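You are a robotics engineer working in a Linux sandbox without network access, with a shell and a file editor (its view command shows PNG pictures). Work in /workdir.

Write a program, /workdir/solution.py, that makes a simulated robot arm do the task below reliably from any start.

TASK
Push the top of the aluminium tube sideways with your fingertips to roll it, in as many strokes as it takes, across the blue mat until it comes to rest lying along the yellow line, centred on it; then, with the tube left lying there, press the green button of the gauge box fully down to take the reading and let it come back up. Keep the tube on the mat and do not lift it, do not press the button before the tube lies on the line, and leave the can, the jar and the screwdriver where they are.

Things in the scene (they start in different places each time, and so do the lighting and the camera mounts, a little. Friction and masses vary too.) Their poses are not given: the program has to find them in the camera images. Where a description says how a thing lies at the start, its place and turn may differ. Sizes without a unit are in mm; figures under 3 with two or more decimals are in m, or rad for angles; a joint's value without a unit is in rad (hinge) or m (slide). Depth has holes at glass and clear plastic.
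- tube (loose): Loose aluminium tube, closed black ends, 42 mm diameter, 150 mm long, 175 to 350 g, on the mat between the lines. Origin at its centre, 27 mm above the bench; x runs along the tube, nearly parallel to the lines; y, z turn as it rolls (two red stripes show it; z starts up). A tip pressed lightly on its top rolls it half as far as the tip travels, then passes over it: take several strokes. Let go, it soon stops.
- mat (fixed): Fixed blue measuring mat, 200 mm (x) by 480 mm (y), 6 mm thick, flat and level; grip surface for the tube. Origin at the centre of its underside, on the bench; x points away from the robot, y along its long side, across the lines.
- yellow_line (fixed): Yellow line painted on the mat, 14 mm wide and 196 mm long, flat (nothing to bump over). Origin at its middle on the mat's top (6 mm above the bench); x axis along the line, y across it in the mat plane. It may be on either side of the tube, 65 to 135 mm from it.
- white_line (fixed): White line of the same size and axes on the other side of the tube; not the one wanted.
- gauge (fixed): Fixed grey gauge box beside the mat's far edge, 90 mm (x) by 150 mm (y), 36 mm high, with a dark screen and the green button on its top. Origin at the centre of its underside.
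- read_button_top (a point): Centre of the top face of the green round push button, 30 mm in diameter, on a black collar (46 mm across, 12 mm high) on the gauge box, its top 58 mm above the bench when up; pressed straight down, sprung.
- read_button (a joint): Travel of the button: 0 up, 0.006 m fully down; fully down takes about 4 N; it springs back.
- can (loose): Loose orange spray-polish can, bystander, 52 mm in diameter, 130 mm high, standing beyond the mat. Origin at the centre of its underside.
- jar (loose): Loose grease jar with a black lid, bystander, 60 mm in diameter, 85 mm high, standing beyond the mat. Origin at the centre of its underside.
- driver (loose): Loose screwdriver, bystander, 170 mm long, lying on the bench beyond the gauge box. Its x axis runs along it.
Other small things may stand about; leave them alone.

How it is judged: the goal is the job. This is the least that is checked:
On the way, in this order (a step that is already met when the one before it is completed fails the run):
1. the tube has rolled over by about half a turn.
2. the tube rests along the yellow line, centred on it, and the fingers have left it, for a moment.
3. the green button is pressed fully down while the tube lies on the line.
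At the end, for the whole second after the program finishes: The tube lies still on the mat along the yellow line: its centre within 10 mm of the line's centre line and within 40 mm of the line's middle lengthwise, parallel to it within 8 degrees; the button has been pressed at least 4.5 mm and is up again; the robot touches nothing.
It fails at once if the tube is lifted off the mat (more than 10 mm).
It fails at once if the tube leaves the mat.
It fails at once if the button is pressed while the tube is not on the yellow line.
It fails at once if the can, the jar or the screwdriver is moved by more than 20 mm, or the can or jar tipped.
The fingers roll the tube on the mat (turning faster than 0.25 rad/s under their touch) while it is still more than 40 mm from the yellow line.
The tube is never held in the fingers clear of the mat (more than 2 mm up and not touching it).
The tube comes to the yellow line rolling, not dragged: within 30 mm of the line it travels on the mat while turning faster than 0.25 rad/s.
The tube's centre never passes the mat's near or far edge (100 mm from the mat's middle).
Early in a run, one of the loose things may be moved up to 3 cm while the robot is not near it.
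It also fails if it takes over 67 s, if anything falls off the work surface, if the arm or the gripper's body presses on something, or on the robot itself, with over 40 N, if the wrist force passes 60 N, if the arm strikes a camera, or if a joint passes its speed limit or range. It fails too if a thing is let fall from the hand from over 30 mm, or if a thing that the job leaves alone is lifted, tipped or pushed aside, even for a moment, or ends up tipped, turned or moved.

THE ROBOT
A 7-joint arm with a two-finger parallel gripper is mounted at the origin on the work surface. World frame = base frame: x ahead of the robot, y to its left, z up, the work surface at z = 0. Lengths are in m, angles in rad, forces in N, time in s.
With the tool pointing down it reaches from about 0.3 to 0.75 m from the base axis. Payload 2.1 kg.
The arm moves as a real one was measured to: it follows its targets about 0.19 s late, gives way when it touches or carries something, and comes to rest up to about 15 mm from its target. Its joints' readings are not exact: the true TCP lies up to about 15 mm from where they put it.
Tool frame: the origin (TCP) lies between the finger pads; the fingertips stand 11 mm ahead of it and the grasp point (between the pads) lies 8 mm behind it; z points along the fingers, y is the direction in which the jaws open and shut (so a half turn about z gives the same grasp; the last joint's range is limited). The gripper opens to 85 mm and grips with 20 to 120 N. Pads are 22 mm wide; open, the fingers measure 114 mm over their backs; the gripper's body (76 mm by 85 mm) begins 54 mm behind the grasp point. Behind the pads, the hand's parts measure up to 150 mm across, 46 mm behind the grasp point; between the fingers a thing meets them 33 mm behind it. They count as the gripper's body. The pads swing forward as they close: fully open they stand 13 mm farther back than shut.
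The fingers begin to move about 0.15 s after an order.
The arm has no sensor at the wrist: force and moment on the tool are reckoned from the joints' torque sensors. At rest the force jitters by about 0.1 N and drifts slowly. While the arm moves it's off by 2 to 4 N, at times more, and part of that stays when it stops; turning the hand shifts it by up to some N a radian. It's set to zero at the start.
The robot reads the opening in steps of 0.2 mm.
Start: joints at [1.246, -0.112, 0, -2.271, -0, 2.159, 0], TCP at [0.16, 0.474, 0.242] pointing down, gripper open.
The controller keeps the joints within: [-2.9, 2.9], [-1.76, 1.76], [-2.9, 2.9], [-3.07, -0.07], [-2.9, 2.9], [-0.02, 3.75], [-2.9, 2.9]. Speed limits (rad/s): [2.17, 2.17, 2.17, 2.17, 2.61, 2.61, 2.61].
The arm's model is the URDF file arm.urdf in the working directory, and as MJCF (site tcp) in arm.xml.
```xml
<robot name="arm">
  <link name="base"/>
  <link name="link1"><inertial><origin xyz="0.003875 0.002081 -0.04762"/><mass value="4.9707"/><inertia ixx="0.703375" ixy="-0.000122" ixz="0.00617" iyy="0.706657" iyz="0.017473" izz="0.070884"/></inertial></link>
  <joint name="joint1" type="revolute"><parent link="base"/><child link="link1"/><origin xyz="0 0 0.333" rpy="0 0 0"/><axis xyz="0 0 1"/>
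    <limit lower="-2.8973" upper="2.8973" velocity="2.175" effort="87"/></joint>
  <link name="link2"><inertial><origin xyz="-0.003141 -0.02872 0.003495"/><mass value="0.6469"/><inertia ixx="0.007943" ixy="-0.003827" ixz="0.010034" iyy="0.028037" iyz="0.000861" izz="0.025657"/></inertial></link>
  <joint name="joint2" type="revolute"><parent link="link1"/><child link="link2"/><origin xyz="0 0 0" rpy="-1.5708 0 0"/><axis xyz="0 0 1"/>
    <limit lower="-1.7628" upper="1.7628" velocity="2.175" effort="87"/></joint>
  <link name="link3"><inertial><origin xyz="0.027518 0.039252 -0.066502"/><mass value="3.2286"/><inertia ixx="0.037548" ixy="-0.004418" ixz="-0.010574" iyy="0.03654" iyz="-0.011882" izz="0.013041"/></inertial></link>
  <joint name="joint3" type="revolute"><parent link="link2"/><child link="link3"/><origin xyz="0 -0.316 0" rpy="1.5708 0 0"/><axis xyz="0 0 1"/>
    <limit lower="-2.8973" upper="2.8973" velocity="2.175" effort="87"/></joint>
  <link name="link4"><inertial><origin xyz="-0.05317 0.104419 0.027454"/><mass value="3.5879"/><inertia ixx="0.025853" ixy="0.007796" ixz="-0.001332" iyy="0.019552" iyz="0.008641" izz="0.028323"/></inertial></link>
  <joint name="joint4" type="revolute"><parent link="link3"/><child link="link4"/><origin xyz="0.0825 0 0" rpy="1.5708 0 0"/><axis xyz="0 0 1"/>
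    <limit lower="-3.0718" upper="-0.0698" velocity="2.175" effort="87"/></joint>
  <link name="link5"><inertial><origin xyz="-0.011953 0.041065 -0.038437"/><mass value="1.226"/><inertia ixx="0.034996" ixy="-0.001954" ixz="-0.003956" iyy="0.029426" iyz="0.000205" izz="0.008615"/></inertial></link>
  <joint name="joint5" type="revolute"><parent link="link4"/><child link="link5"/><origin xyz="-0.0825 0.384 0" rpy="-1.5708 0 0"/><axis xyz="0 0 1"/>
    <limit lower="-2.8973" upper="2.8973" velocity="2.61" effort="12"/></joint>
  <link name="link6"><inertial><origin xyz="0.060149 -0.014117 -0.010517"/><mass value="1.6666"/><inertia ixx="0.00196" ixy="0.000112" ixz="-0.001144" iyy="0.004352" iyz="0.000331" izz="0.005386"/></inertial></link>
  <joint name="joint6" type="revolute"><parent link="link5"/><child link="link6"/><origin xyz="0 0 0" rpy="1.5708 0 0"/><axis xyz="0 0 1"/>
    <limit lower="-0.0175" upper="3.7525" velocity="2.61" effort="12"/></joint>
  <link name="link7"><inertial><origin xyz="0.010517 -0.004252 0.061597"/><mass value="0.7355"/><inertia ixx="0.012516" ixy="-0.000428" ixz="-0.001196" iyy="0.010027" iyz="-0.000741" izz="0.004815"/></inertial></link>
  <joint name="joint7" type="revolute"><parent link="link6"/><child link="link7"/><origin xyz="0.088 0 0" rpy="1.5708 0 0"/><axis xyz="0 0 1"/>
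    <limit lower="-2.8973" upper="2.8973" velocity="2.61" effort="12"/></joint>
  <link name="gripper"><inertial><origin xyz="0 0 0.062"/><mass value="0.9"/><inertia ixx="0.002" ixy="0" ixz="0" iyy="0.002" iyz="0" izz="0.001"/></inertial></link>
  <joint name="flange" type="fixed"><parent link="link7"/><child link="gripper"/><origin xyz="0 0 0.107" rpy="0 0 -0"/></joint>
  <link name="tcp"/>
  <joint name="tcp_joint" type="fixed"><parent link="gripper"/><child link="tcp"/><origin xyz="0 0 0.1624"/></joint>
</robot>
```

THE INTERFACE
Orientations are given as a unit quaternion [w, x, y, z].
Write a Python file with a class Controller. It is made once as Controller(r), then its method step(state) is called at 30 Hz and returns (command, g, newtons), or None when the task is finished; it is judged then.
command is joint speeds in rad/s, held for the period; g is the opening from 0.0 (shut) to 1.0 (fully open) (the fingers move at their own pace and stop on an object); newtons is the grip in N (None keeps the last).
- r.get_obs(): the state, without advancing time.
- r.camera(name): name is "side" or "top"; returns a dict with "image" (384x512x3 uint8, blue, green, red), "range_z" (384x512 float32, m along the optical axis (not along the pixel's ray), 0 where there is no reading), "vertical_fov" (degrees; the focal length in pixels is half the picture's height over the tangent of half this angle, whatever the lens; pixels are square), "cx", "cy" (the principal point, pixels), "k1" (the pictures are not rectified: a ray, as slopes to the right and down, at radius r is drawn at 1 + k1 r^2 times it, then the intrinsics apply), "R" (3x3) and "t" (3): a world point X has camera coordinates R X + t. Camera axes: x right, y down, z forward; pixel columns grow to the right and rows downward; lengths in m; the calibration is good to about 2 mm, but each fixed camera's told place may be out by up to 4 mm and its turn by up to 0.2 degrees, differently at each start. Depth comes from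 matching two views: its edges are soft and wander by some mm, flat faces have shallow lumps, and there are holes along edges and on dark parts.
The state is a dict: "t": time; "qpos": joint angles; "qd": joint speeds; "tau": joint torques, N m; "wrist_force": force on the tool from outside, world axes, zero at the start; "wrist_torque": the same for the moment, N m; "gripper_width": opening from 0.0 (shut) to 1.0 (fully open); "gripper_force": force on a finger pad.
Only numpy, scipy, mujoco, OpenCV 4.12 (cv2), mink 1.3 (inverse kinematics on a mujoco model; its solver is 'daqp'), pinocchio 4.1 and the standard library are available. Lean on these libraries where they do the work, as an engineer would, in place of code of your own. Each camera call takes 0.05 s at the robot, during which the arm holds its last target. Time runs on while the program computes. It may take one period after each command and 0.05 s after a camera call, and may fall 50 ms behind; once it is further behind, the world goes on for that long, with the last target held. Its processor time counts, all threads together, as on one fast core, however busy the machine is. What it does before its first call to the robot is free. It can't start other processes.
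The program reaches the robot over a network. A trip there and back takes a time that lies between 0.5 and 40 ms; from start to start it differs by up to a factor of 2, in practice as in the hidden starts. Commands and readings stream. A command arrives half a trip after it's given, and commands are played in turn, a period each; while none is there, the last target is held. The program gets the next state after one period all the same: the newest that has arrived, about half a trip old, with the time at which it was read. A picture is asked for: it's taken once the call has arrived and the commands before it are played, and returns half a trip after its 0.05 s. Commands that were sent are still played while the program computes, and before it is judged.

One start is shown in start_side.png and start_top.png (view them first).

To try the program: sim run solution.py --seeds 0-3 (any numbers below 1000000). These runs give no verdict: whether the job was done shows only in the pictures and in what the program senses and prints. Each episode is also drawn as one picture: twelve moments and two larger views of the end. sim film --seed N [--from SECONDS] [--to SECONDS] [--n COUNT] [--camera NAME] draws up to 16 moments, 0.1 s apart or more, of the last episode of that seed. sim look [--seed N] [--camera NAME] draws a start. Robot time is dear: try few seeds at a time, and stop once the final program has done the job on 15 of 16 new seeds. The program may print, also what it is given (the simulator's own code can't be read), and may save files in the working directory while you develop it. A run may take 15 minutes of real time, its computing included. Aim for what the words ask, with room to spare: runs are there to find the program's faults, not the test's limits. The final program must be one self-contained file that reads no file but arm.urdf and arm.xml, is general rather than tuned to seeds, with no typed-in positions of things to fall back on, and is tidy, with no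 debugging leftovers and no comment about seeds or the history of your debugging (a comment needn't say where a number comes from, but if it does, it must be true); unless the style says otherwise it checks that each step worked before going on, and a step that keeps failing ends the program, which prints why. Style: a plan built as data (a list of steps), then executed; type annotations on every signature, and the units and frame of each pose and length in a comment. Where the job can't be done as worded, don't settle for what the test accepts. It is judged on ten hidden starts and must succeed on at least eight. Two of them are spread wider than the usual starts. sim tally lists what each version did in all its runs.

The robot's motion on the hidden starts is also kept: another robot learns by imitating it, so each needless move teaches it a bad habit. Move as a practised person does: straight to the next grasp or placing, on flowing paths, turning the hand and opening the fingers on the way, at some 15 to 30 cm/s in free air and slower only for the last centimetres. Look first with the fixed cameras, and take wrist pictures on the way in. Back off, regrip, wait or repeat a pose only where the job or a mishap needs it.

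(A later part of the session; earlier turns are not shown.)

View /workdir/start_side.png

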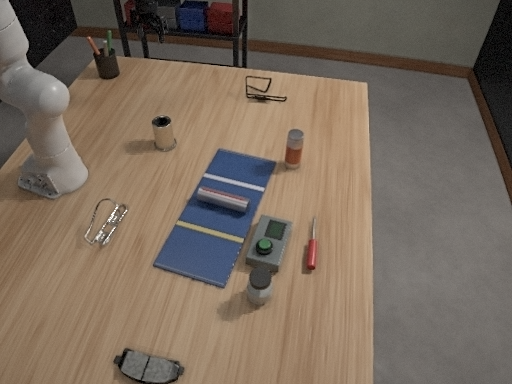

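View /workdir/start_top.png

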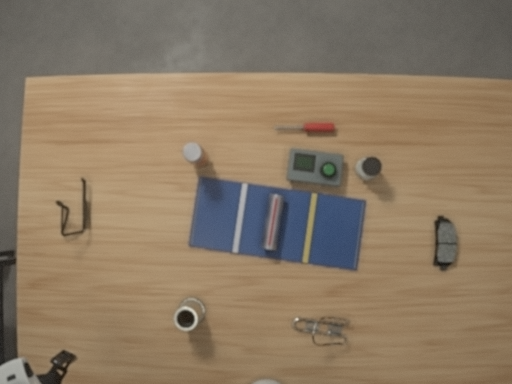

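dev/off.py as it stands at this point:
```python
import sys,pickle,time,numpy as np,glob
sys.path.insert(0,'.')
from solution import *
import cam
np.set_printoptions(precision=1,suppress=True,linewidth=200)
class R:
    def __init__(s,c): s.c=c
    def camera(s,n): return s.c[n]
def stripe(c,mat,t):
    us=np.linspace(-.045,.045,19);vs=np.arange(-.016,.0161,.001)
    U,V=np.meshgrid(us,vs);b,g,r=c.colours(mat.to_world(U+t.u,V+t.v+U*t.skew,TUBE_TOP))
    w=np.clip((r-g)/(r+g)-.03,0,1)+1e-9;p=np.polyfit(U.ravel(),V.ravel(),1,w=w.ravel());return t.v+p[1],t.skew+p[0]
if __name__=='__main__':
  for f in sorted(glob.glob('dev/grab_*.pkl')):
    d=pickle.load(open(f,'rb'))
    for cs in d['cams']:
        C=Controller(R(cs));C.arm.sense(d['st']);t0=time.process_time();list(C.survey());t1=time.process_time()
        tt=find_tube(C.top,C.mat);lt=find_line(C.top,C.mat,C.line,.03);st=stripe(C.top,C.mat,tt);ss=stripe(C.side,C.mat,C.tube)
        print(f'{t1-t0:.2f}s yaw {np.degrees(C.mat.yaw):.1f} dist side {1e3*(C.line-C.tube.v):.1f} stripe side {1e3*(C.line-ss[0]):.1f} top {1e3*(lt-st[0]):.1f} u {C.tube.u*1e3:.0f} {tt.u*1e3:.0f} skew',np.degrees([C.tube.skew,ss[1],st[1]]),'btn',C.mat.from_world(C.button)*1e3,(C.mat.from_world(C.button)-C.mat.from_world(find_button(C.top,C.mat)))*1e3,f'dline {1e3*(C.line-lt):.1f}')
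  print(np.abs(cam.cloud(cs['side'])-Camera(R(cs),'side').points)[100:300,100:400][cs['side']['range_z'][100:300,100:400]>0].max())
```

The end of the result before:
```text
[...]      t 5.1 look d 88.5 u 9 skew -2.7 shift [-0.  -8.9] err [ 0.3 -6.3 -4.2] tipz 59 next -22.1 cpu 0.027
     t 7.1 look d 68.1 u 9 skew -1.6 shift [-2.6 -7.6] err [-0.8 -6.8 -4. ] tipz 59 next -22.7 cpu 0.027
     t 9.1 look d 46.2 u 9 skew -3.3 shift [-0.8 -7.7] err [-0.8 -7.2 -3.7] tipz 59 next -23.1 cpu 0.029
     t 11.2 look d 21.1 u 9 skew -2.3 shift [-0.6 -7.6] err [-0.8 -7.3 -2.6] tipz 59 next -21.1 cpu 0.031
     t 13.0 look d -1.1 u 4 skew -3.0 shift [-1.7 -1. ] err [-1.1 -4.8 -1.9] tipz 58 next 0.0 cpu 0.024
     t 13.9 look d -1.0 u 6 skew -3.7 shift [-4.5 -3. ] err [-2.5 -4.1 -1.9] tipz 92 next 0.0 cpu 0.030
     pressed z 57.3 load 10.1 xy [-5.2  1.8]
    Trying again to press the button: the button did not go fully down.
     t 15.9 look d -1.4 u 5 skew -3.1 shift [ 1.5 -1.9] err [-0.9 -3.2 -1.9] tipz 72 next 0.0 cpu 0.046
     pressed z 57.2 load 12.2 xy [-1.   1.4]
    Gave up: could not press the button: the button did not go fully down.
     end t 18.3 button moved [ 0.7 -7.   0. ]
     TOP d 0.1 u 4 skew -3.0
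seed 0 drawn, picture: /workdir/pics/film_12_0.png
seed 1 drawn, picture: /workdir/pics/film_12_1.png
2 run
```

```bash
cd /workdir; cat > dev/show.py <<'E'
import sys,pickle,numpy as np,cv2
np.set_printoptions(precision=1,suppress=True,linewidth=200,threshold=100000)
rows=[]
for k in sys.argv[1:]:
    log,pics,top=pickle.load(open(f'dev/run_{k}.pkl','rb'));r=[]
    for im,px in pics[:2]+pics[-4:]:
        u,v=px.mean(0).astype(int);c=cv2.resize(im[v-40:v+40,u-45:u+45],None,fx=4,fy=4,interpolation=cv2.INTER_CUBIC)
        for p in px: cv2.circle(c,tuple(((p-[u-45,v-40]+.5)*4).astype(int)),2,(255,0,255),-1)
        r.append(c)
    rows.append(np.hstack(r+[top]))
cv2.imwrite('pics/a.png',np.vstack(rows))
E
python3 dev/show.py 89917 111233; python3 -c "
import pickle,numpy as np
np.set_printoptions(precision=2,suppress=True,linewidth=200,threshold=100000)
L=np.array(pickle.load(open('dev/run_111233.pkl','rb'))[0]);print(L[(L[:,0]>2.5)&(L[:,0]<7.3)][::2,:8]);print(L[(L[:,0]>12)&(L[:,0]<18.5)][::2,:8])"
```

View /workdir/pics/a.png

```text
[[  2.53   7.39 124.28 103.27 -13.75 147.87 164.44   0.38]
 [  2.6    7.96 122.93  90.52  -9.34 137.41 148.64   0.3 ]
 [  2.67   8.16 122.46  81.04  -6.28 129.99 131.16   0.72]
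 [  2.73   8.2  122.36  75.02  -4.46 125.59 113.6   -0.75]
 [  2.8    9.11 119.71  73.    -2.91 119.58  87.48  -0.27]
 [  2.92  10.13 120.98  71.    -2.43 119.73  77.25  -2.97]
 [  2.98  10.62 121.59  69.    -1.68 120.06  71.14  -0.86]
 [  3.05  10.87 121.9   67.    -0.29 120.56  68.33   0.43]
 [  3.12  10.99 122.05  65.     1.3  121.1   67.42  -0.36]
 [  3.18  11.05 122.12  63.     2.6  121.55  67.19  -0.02]
 [  3.25  11.08 122.15  61.     3.41 121.83  66.87  -0.67]
 [  3.32  11.09 122.17  59.     3.79 121.96  66.11   0.82]
 [  3.38  11.1  122.18  57.     3.98 121.97  64.87   1.08]
 [  3.45  11.1  122.18  55.     4.07 121.95  63.22   1.35]
 [  3.52  11.1  122.19  53.     4.1  121.94  61.27  -0.36]
 [  3.58  11.1  122.19  51.     4.09 121.94  59.16  -0.31]
 [  3.65  11.1  122.19  49.     4.07 121.94  56.99  -0.12]
 [  3.72  11.1  122.19  47.     4.04 121.95  54.84  -1.19]
 [  3.78  11.1  122.19  45.     4.02 121.95  52.75  -0.26]
 [  3.85  10.92 119.86  40.94   4.42 122.09  48.12   5.54]
 [  3.92  10.52 114.88  40.83   4.61 122.24  48.2    5.08]
 [  3.98  10.1  109.56  40.76   4.61 122.24  48.2    5.31]
 [  4.05   9.68 104.25  40.69   4.56 121.88  48.22   5.22]
 [  4.12   9.25  98.93  40.51   4.47 120.14  48.44   4.76]
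 [  4.18   8.83  93.61  40.41   4.24 116.61  48.84   4.6 ]
 [  4.25   8.41  88.3   40.14   3.91 111.53  49.16   4.15]
 [  4.32   7.99  82.98  39.95   3.57 105.46  49.22   4.13]
 [  4.38   7.6   78.1   39.65   3.24  99.02  49.16   3.39]
 [  4.45   7.52  77.14  39.53   2.88  92.66  49.11   3.95]
 [  4.52   7.52  77.14  39.53   2.57  86.72  49.06   4.49]
 [  4.58   7.52  77.14  40.31   2.31  81.86  49.02   5.98]
 [  4.65   7.54  77.26  44.19   2.16  78.8   48.96   6.35]
 [  4.72   7.65  77.95  51.15   2.13  77.51  48.96   4.65]
 [  4.78   8.02  80.31  60.5    2.18  77.37  49.02   3.95]
 [  4.85   8.84  85.54  68.89   2.55  77.26  49.25   1.05]
 [  4.92  10.26  94.59  71.02   3.82  77.3   50.11  -1.34]
 [  4.98  11.01  99.41  64.57   5.61  78.27  52.4   -1.13]
 [  5.05  11.1   99.97  60.     7.81  81.23  55.98  -0.45]
 [  5.17   9.43  98.52  58.    11.45  88.28  59.51  -0.33]
 [  5.24   9.02  99.04  56.    12.48  92.59  59.27  -1.13]
 [  5.31   8.82  99.3   54.    12.56  95.15  58.83  -0.24]
 [  5.38   8.73  99.42  52.    11.74  96.35  58.04   0.42]
 [  5.44   8.68  99.48  50.    10.5   96.79  56.92   0.92]
 [  5.51   8.65  99.51  48.     9.29  97.16  55.51  -0.09]
 [  5.58   8.64  99.53  46.     8.23  97.49  53.89   0.47]
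 [  5.64   8.64  99.53  44.     7.33  97.77  52.14  -0.22]
 [  5.71   8.63  99.54  42.     6.77  97.94  50.3   -0.37]
 [  5.78   8.63  99.54  40.     6.51  98.03  48.38   0.74]
 [  5.84   8.49  97.21  40.48   6.7   98.03  47.87   7.99]
 [  5.91   8.17  92.22  40.61   6.77  98.01  47.91   7.19]
 [  5.97   7.83  86.9   40.76   6.77  98.01  47.91   7.39]
 [  6.04   7.49  81.58  40.91   6.71  97.7   47.92   7.98]
 [  6.11   7.15  76.25  41.18   6.62  96.2   48.08   7.9 ]
 [  6.17   6.81  70.93  41.34   6.48  93.12  48.57   7.76]
 [  6.24   6.48  65.61  41.3    6.15  88.56  49.22   4.45]
 [  6.31   6.14  60.28  40.75   5.73  82.93  49.52   1.08]
 [  6.38   5.81  55.17  40.32   5.44  76.75  49.49   1.73]
 [  6.44   5.72  53.73  40.19   5.1   70.52  49.43   3.64]
 [  6.51   5.72  53.73  40.19   4.8   64.54  49.38   4.02]
 [  6.58   5.72  53.73  40.97   4.51  59.4   49.34   2.73]
 [  6.64   5.74  53.86  44.85   4.34  55.99  49.32   5.17]
 [  6.71   5.83  54.61  51.81   4.28  54.42  49.35   4.36]
 [  6.78   6.14  57.15  61.11   4.32  54.2   49.41   2.98]
 [  6.84   6.83  62.73  69.26   4.47  54.15  49.52   0.57]
 [  6.91   7.96  71.95  70.98   4.65  54.28  50.    -1.83]
 [  6.97   8.56  76.84  64.56   5.24  55.29  52.09  -1.33]
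 [  7.04   8.63  77.42  60.     6.64  58.29  55.65  -3.05]
 [  7.16   8.21  78.34  58.     9.73  66.67  59.58  -0.69]
 [  7.22   8.62  78.93  56.    10.91  71.18  59.3    0.17]
 [  7.29   8.82  79.22  54.    10.95  74.23  58.65   0.65]]
[[ 12.03   8.55  24.39  39.94   7.62  33.58  47.33   5.35]
 [ 12.09   8.29  19.06  39.96   7.59  33.5   47.33   6.4 ]
 [ 12.16   8.04  13.73  40.08   7.5   32.84  47.39   7.98]
 [ 12.22   7.78   8.41  40.46   7.51  31.04  47.84  10.31]
 [ 12.29   7.53   3.08  40.9    7.47  27.73  48.68  11.64]
 [ 12.36   7.28  -2.25  41.12   7.19  22.99  49.77   7.4 ]
 [ 12.43   7.03  -7.39  41.11   6.77  17.14  50.96   6.56]
 [ 12.49   6.96  -8.86  41.11   6.38  10.65  51.65   4.5 ]
 [ 12.56   6.96  -8.86  41.11   6.     3.98  51.91   5.49]
 [ 12.62   6.96  -8.86  41.89   5.69  -2.01  51.87   5.35]
 [ 12.69   6.96  -8.86  45.78   5.45  -6.24  51.85   5.68]
 [ 12.76   6.96  -8.86  52.78   5.36  -8.39  51.88   6.25]
 [ 12.82   6.96  -8.86  62.44   5.37  -8.86  51.96   3.09]
 [ 12.89   6.96  -8.86  72.44   5.45  -8.91  52.07   0.82]
 [ 12.96   6.96  -8.86  82.44   5.61  -8.95  52.61  -1.11]
 [ 13.03   8.88  -5.89  91.47   6.9   -7.02  58.24  -2.97]
 [ 13.14  19.96  -3.35  99.17   8.08  -7.65  64.83  -1.41]
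 [ 13.21  35.86   0.3  103.84   9.37  -8.23  72.27   0.52]
 [ 13.28  54.84   4.65 106.55  11.98  -8.29  80.44  -1.28]
 [ 13.34  74.31   9.12 107.47  18.32  -7.3   89.1    0.1 ]
 [ 13.41  93.79  13.59 106.89  28.83  -4.59  97.72  -0.65]
 [ 13.47 113.16  18.03 104.76  42.78   0.11 105.81  -0.31]
 [ 13.54 131.27  22.18 100.91  59.4    6.19 112.04   0.99]
 [ 13.61 145.7   25.49  95.64  77.48  12.82 115.51   0.34]
 [ 13.68 155.94  27.84  89.08  95.93  19.26 115.89   0.88]
 [ 13.74 161.29  29.07  81.94 113.49  24.91 113.09   1.83]
 [ 13.81 162.5   29.35  76.53 128.87  29.4  107.32   2.71]
 [ 13.88 161.68  30.02  75.   146.24  34.72  91.87  -1.52]
 [ 13.99 162.1   29.68  73.   151.13  35.25  82.46  -0.68]
 [ 14.06 162.31  29.51  71.   153.52  34.56  75.16  -0.2 ]
 [ 14.12 162.41  29.43  69.   155.06  33.54  70.55  -0.65]
 [ 14.19 162.46  29.39  67.   156.3   32.73  68.12  -0.42]
 [ 14.26 162.49  29.37  65.   157.25  32.23  67.     0.2 ]
 [ 14.32 162.5   29.36  63.   157.83  31.99  66.39  -0.26]
 [ 14.39 162.51  29.35  61.   158.02  31.93  65.74  -0.42]
 [ 14.46 162.51  29.35  59.   157.86  31.98  64.77  -1.46]
 [ 14.53 162.51  29.35  57.   157.51  32.1   63.44  -0.14]
 [ 14.59 162.51  29.35  55.   157.64  32.06  62.51   1.23]
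 [ 14.66 162.51  29.35  53.   157.58  32.08  61.62   1.62]
 [ 14.72 162.51  29.35  51.   157.57  32.08  60.81   2.96]
 [ 14.79 162.51  29.35  49.   157.57  32.09  59.96   2.9 ]
 [ 14.86 162.51  29.35  47.   157.58  32.08  59.04   2.91]
 [ 14.93 162.51  29.35  45.   157.58  32.08  58.     4.49]
 [ 14.99 162.51  29.35  43.   157.73  32.03  57.4    8.92]
 [ 15.06 162.51  29.35  41.   157.75  32.03  57.4    8.52]
 [ 15.12 162.51  29.35  40.   157.74  32.03  57.39  10.04]
 [ 15.19 162.51  29.35  40.   157.73  32.03  57.35  10.21]
 [ 15.26 162.51  29.35  40.   157.72  32.04  57.33  10.02]
 [ 15.32 162.51  29.35  40.78 157.72  32.04  57.33  10.08]
 [ 15.45 162.51  29.35  44.67 157.72  32.03  57.33  10.2 ]
 [ 15.52 162.51  29.35  51.67 157.72  32.04  57.33  10.09]
 [ 15.58 162.51  29.35  61.78 157.78  32.02  57.38   9.37]
 [ 15.65 162.51  29.35  74.85 157.91  31.97  57.58   6.32]
 [ 15.72 162.51  29.35  86.06 157.99  31.94  58.01   2.49]
 [ 15.78 162.51  29.35  79.65 158.13  31.89  60.1   -1.5 ]
 [ 15.85 162.51  29.35  76.   159.54  31.39  65.19  -1.91]
 [ 15.97 163.34  29.62  74.   165.35  30.54  73.12  -2.36]
 [ 16.03 162.92  29.48  72.   165.79  30.39  73.85  -2.51]
 [ 16.1  162.71  29.41  70.   165.68  30.39  73.6   -2.2 ]
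 [ 16.17 162.61  29.38  68.   165.51  30.32  73.23  -2.47]
 [ 16.23 162.56  29.36  66.   165.16  30.25  72.43  -1.77]
 [ 16.3  162.54  29.36  64.   164.63  30.24  71.13  -2.55]
 [ 16.37 162.52  29.35  62.   163.95  30.31  69.4   -2.13]
 [ 16.43 162.52  29.35  60.   163.19  30.46  67.41  -1.57]
 [ 16.5  162.51  29.35  58.   162.39  30.67  65.31  -2.83]
 [ 16.57 162.51  29.35  56.   161.71  30.88  63.27  -1.62]
 [ 16.63 162.51  29.35  54.   161.76  30.87  62.05   0.18]
 [ 16.7  162.51  29.35  52.   161.77  30.86  61.32   1.23]
 [ 16.77 162.51  29.35  50.   161.78  30.86  60.69   0.89]
 [ 16.83 162.51  29.35  48.   161.79  30.86  59.92   1.45]
 [ 16.9  162.51  29.35  46.   161.8   30.85  58.92   0.9 ]
 [ 16.97 162.51  29.35  44.   161.81  30.85  57.75   1.87]
 [ 17.03 162.51  29.35  42.   161.9   30.83  57.44   6.53]
 [ 17.1  162.51  29.35  40.   161.89  30.83  57.43   7.16]
 [ 17.17 162.51  29.35  38.   161.88  30.83  57.4    8.23]
 [ 17.23 162.51  29.35  36.   161.85  30.84  57.36   8.59]
 [ 17.3  162.51  29.35  34.   161.83  30.85  57.31   9.43]
 [ 17.37 162.51  29.35  32.   161.81  30.85  57.25   9.98]
 [ 17.43 162.51  29.35  32.   161.81  30.85  57.19  11.4 ]
 [ 17.5  162.51  29.35  32.   161.81  30.85  57.16  12.03]
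 [ 17.57 162.51  29.35  32.   161.81  30.85  57.16  12.19]
 [ 17.68 162.51  29.35  34.33 161.81  30.86  57.16  11.96]
 [ 17.75 162.51  29.35  39.78 161.81  30.85  57.16  12.06]
 [ 17.82 162.51  29.35  48.33 161.81  30.85  57.16  12.07]
 [ 17.88 162.51  29.35  56.7  161.86  30.84  57.27  10.21]
 [ 17.95 162.51  29.35  61.51 161.95  30.8   57.53   5.59]
 [ 18.02 162.51  29.35  62.   162.03  30.78  57.73   2.05]
 [ 18.08 162.51  29.35  62.   162.15  30.74  58.03   1.36]
 [ 18.15 162.51  29.35  62.   162.18  30.73  58.47   1.93]
 [ 18.22 162.51  29.35  62.   162.18  30.72  58.8    1.99]
 [ 18.28 162.51  29.35  62.   162.2   30.72  58.94   1.65]
 [ 18.35 162.5   29.37  64.33 162.21  30.71  58.98   1.64]
 [ 18.42 162.41  29.56  69.77 162.22  30.71  58.99   1.5 ]
 [ 18.48 162.04  30.28  78.29 162.24  30.71  59.22   0.93]]
```

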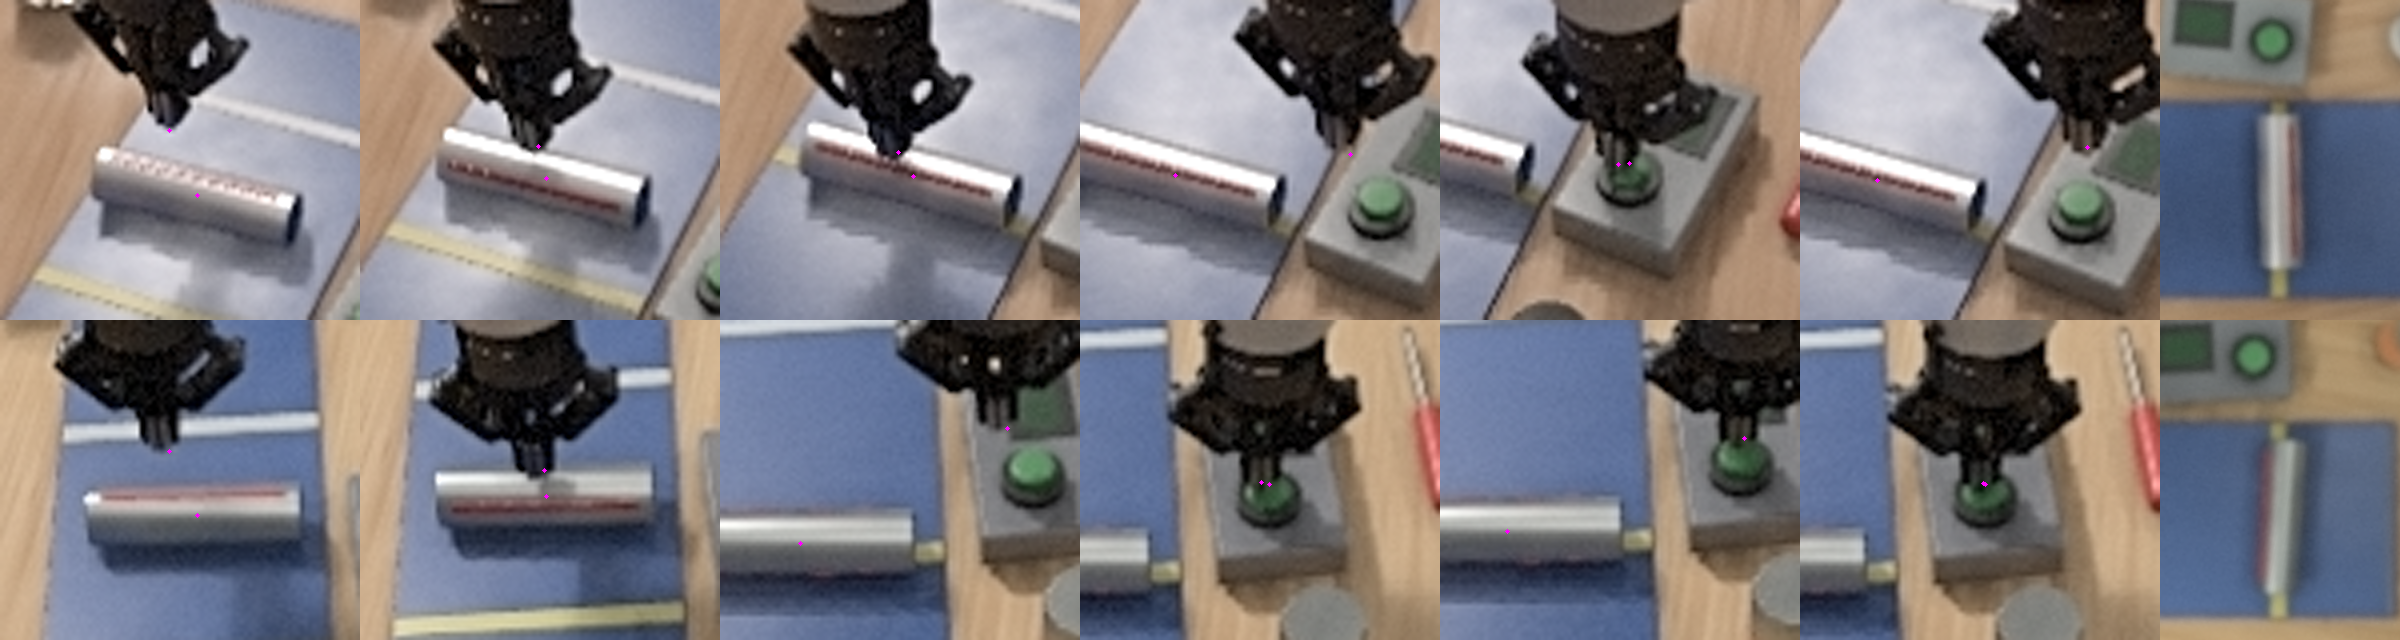

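```bash
cd /workdir; cat > dev/v.py <<'E'
from off import *
rows=[]
for k in (0,1):
    log,pics=pickle.load(open(f'dev/probe_{k}.pkl','rb'))
    r=R(pics[0][1]);C=Controller(r);C.arm.sense(pics[0][0]);list(C.survey());row=[];ez=None
    C.arm.sense(pics[3][0]); ez=TUBE_TOP-C.arm.tip[2]
    for st,cs in pics[1:]:
        r.c=cs;C.side.shoot();C.arm.sense(st);sh=find_hand_shift(C.side,*C.arm.tool_pose());t=find_tube(C.side,C.mat)
        tip=C.arm.tip+np.r_[sh,ez];u,v=C.mat.from_world(tip)
        print(k,sh*1e3,f'ez {ez*1e3:.1f} tip-tube {1e3*(v-t.v):.1f} z {tip[2]*1e3:.1f} tube {t.v*1e3:.1f}')
        g=np.stack([C.mat.to_world(u+np.arange(-.03,.03,.0002),np.full(300,v-.011),tip[2]+z) for z in np.arange(.04,-.03,-.0002)])
        im=(255*(C.side.colours(g).transpose(1,2,0)/255)**.7).astype('u1').copy();cv2.line(im,(110,200),(190,200),(0,255,0));cv2.line(im,(150,190),(150,210),(0,255,0));row.append(im)
    rows.append(np.hstack(row))
cv2.imwrite('pics/a.png',np.vstack(rows))
E
python3 dev/v.py; python3 -c "
import pickle,numpy as np
np.set_printoptions(precision=2,suppress=True,linewidth=200,threshold=100000)
L=np.array(pickle.load(open('dev/run_89917.pkl','rb'))[0]);print(L[(L[:,0]>3.5)&(L[:,0]<13.4)&(L[:,6]<57)][::3,:8])"
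```

View /workdir/pics/a.png

```text
0 [0.7 2.3] ez -5.0 tip-tube 1.0 z 83.1 tube -0.0
0 [-0.6  2.6] ez -5.0 tip-tube 1.7 z 48.2 tube -0.6
0 [1.1 2.9] ez -5.0 tip-tube -10.4 z 48.0 tube -12.3
0 [0.9 3.5] ez -5.0 tip-tube -21.5 z 44.6 tube -25.5
0 [-0.1  2.5] ez -5.0 tip-tube -21.4 z 67.5 tube -26.7
0 [0.  1.5] ez -5.0 tip-tube 5.2 z 67.5 tube -25.8
1 [ 3.  -3.7] ez -5.4 tip-tube 8.1 z 82.4 tube -18.4
1 [ 1.9 -4.4] ez -5.4 tip-tube 7.6 z 47.5 tube -18.8
1 [ 0.1 -5. ] ez -5.4 tip-tube -4.6 z 48.0 tube -30.5
1 [-0.8 -4.1] ez -5.4 tip-tube -15.3 z 47.3 tube -44.3
1 [ 0.6 -3.7] ez -5.4 tip-tube -17.0 z 65.8 tube -43.3
1 [ 1.4 -3.6] ez -5.4 tip-tube 10.8 z 65.0 tube -43.9
[[  3.52 -15.93 100.93  49.   -22.52  97.93  56.94   1.06]
 [  3.62 -15.93 100.93  46.   -22.54  97.92  53.85  -0.86]
 [  3.73 -15.89 100.15  40.91 -22.31  98.06  48.     9.43]
 [  3.83 -15.55  93.61  40.66 -21.93  99.15  48.03   4.66]
 [  3.92 -15.14  85.62  40.73 -21.91  99.23  47.91   6.63]
 [  4.03 -14.73  77.63  41.08 -21.38  97.46  47.98   9.25]
 [  4.12 -14.32  69.64  41.75 -19.8   92.5   48.5   10.59]
 [  4.22 -13.91  61.65  42.42 -18.04  84.64  49.26  10.46]
 [  4.33 -13.53  54.27  42.84 -16.66  74.95  49.54   8.06]
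 [  4.42 -13.49  53.6   42.9  -15.64  65.05  49.54   7.87]
 [  4.53 -13.49  53.6   43.67 -14.98  57.08  49.54   8.43]
 [  4.62 -13.54  54.05  50.66 -14.72  53.41  49.54   6.17]
 [  4.72 -13.91  57.84  63.58 -14.68  53.09  49.57   5.1 ]
 [  4.83 -15.04  69.38  71.88 -14.32  53.21  50.13  -1.25]
 [  4.92 -15.89  78.1   63.76 -13.49  55.14  53.44  -2.26]
 [  5.44  -7.01  76.34  48.   -12.63  75.87  55.82   1.54]
 [  5.54  -6.96  76.32  45.   -13.75  75.74  53.04   0.18]
 [  5.64  -6.94  76.32  42.   -14.02  75.72  50.14   0.6 ]
 [  5.74  -6.9   75.54  40.58 -13.92  75.73  47.61   9.98]
 [  5.84  -6.6   68.99  40.56 -13.16  75.94  47.63   4.73]
 [  5.94  -6.24  61.    40.61 -13.12  75.73  47.51   6.47]
 [  6.04  -5.88  53.01  40.93 -12.47  73.49  47.71   8.85]
 [  6.14  -5.51  45.01  41.46 -10.84  68.27  48.33  11.29]
 [  6.24  -5.15  37.02  42.2   -8.91  60.8   49.23   9.9 ]
 [  6.34  -4.94  32.49  42.91  -7.76  51.59  49.9    9.95]
 [  6.44  -4.94  32.49  42.91  -7.21  41.69  49.96   8.88]
 [  6.54  -4.95  32.52  45.24  -6.97  34.51  49.96   7.86]
 [  6.64  -5.03  33.45  54.52  -6.91  32.12  49.96   7.73]
 [  6.74  -5.53  38.97  67.93  -6.82  32.1   50.11   3.26]
 [  6.84  -6.68  51.69  69.19  -6.19  32.33  51.13  -2.33]
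 [  6.94  -6.93  54.51  60.37  -5.12  35.43  55.54   0.1 ]
 [  7.46  -2.38  52.04  47.    -6.06  52.59  55.    -0.93]
 [  7.56  -2.36  52.02  44.    -7.38  52.51  52.12   1.2 ]
 [  7.66  -2.35  52.01  41.    -7.86  52.49  49.18   0.08]
 [  7.76  -2.24  49.68  40.47  -7.67  52.61  47.55   6.9 ]
 [  7.86  -1.89  42.02  40.23  -7.31  52.65  47.68   4.66]
 [  7.96  -1.52  34.03  40.18  -7.26  51.78  47.68   7.7 ]
 [  8.06  -1.16  26.04  40.69  -6.32  48.38  48.06   9.62]
 [  8.16  -0.79  18.05  41.38  -4.71  42.2   48.88  10.03]
 [  8.26  -0.48  11.23  42.18  -3.34  33.84  49.87  10.71]
 [  8.36  -0.48  11.18  42.48  -2.91  24.01  50.32   9.  ]
 [  8.46  -0.48  11.18  43.25  -2.78  15.21  50.42   3.73]
 [  8.56  -0.51  11.54  50.24  -2.67  11.18  50.39   4.3 ]
 [  8.66  -0.8   14.58  63.4   -2.57  10.82  50.46   2.34]
 [  8.76  -1.81  25.5   71.56  -2.27  10.83  50.78  -1.94]
 [  8.86  -2.33  31.11  62.12  -1.38  12.26  53.78  -0.22]
 [  9.38   3.31  25.93  48.    -0.6   28.09  55.81  -0.35]
 [  9.47   3.36  25.88  45.    -2.18  27.53  52.98  -0.59]
 [  9.57   3.37  25.86  42.    -2.93  27.22  50.07   0.79]
 [  9.68   3.47  23.53  40.94  -2.55  27.2   48.48   7.54]
 [  9.78   3.8   15.87  40.86  -2.36  27.17  48.55   5.62]
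 [  9.88   4.14   7.87  41.09  -2.3   26.16  48.57   8.9 ]
 [  9.97   4.48  -0.12  41.73  -1.47  22.23  49.06   9.35]
 [ 10.07   4.77  -6.95  42.03  -0.34  15.11  49.76   7.81]
 [ 10.18   4.77  -7.    42.23   0.08   5.77  50.15   2.1 ]
 [ 10.28   4.77  -7.    43.     0.33  -2.73  50.08   3.94]
 [ 10.38   4.77  -7.    50.     0.44  -6.72  50.06   5.27]
 [ 10.47   4.77  -7.    63.56   0.54  -7.14  50.13   3.16]
 [ 10.57   4.77  -7.    78.56   1.3   -7.19  50.59  -0.62]
 [ 12.55 153.91  11.35  45.   146.93   9.39  56.84   4.05]
 [ 12.65 153.91  11.35  42.   147.07   9.38  55.71   8.53]
 [ 12.75 153.91  11.35  39.   147.1    9.38  55.73   9.25]
 [ 12.85 153.91  11.35  36.   147.08   9.39  55.69   9.81]
 [ 12.95 153.91  11.35  36.   147.04   9.39  55.6   11.42]
 [ 13.05 153.91  11.35  36.   147.04   9.39  55.59  11.58]
 [ 13.2  153.91  11.35  40.67 147.04   9.39  55.59  11.73]
 [ 13.3  153.91  11.35  52.33 147.04   9.39  55.59  11.48]]
```

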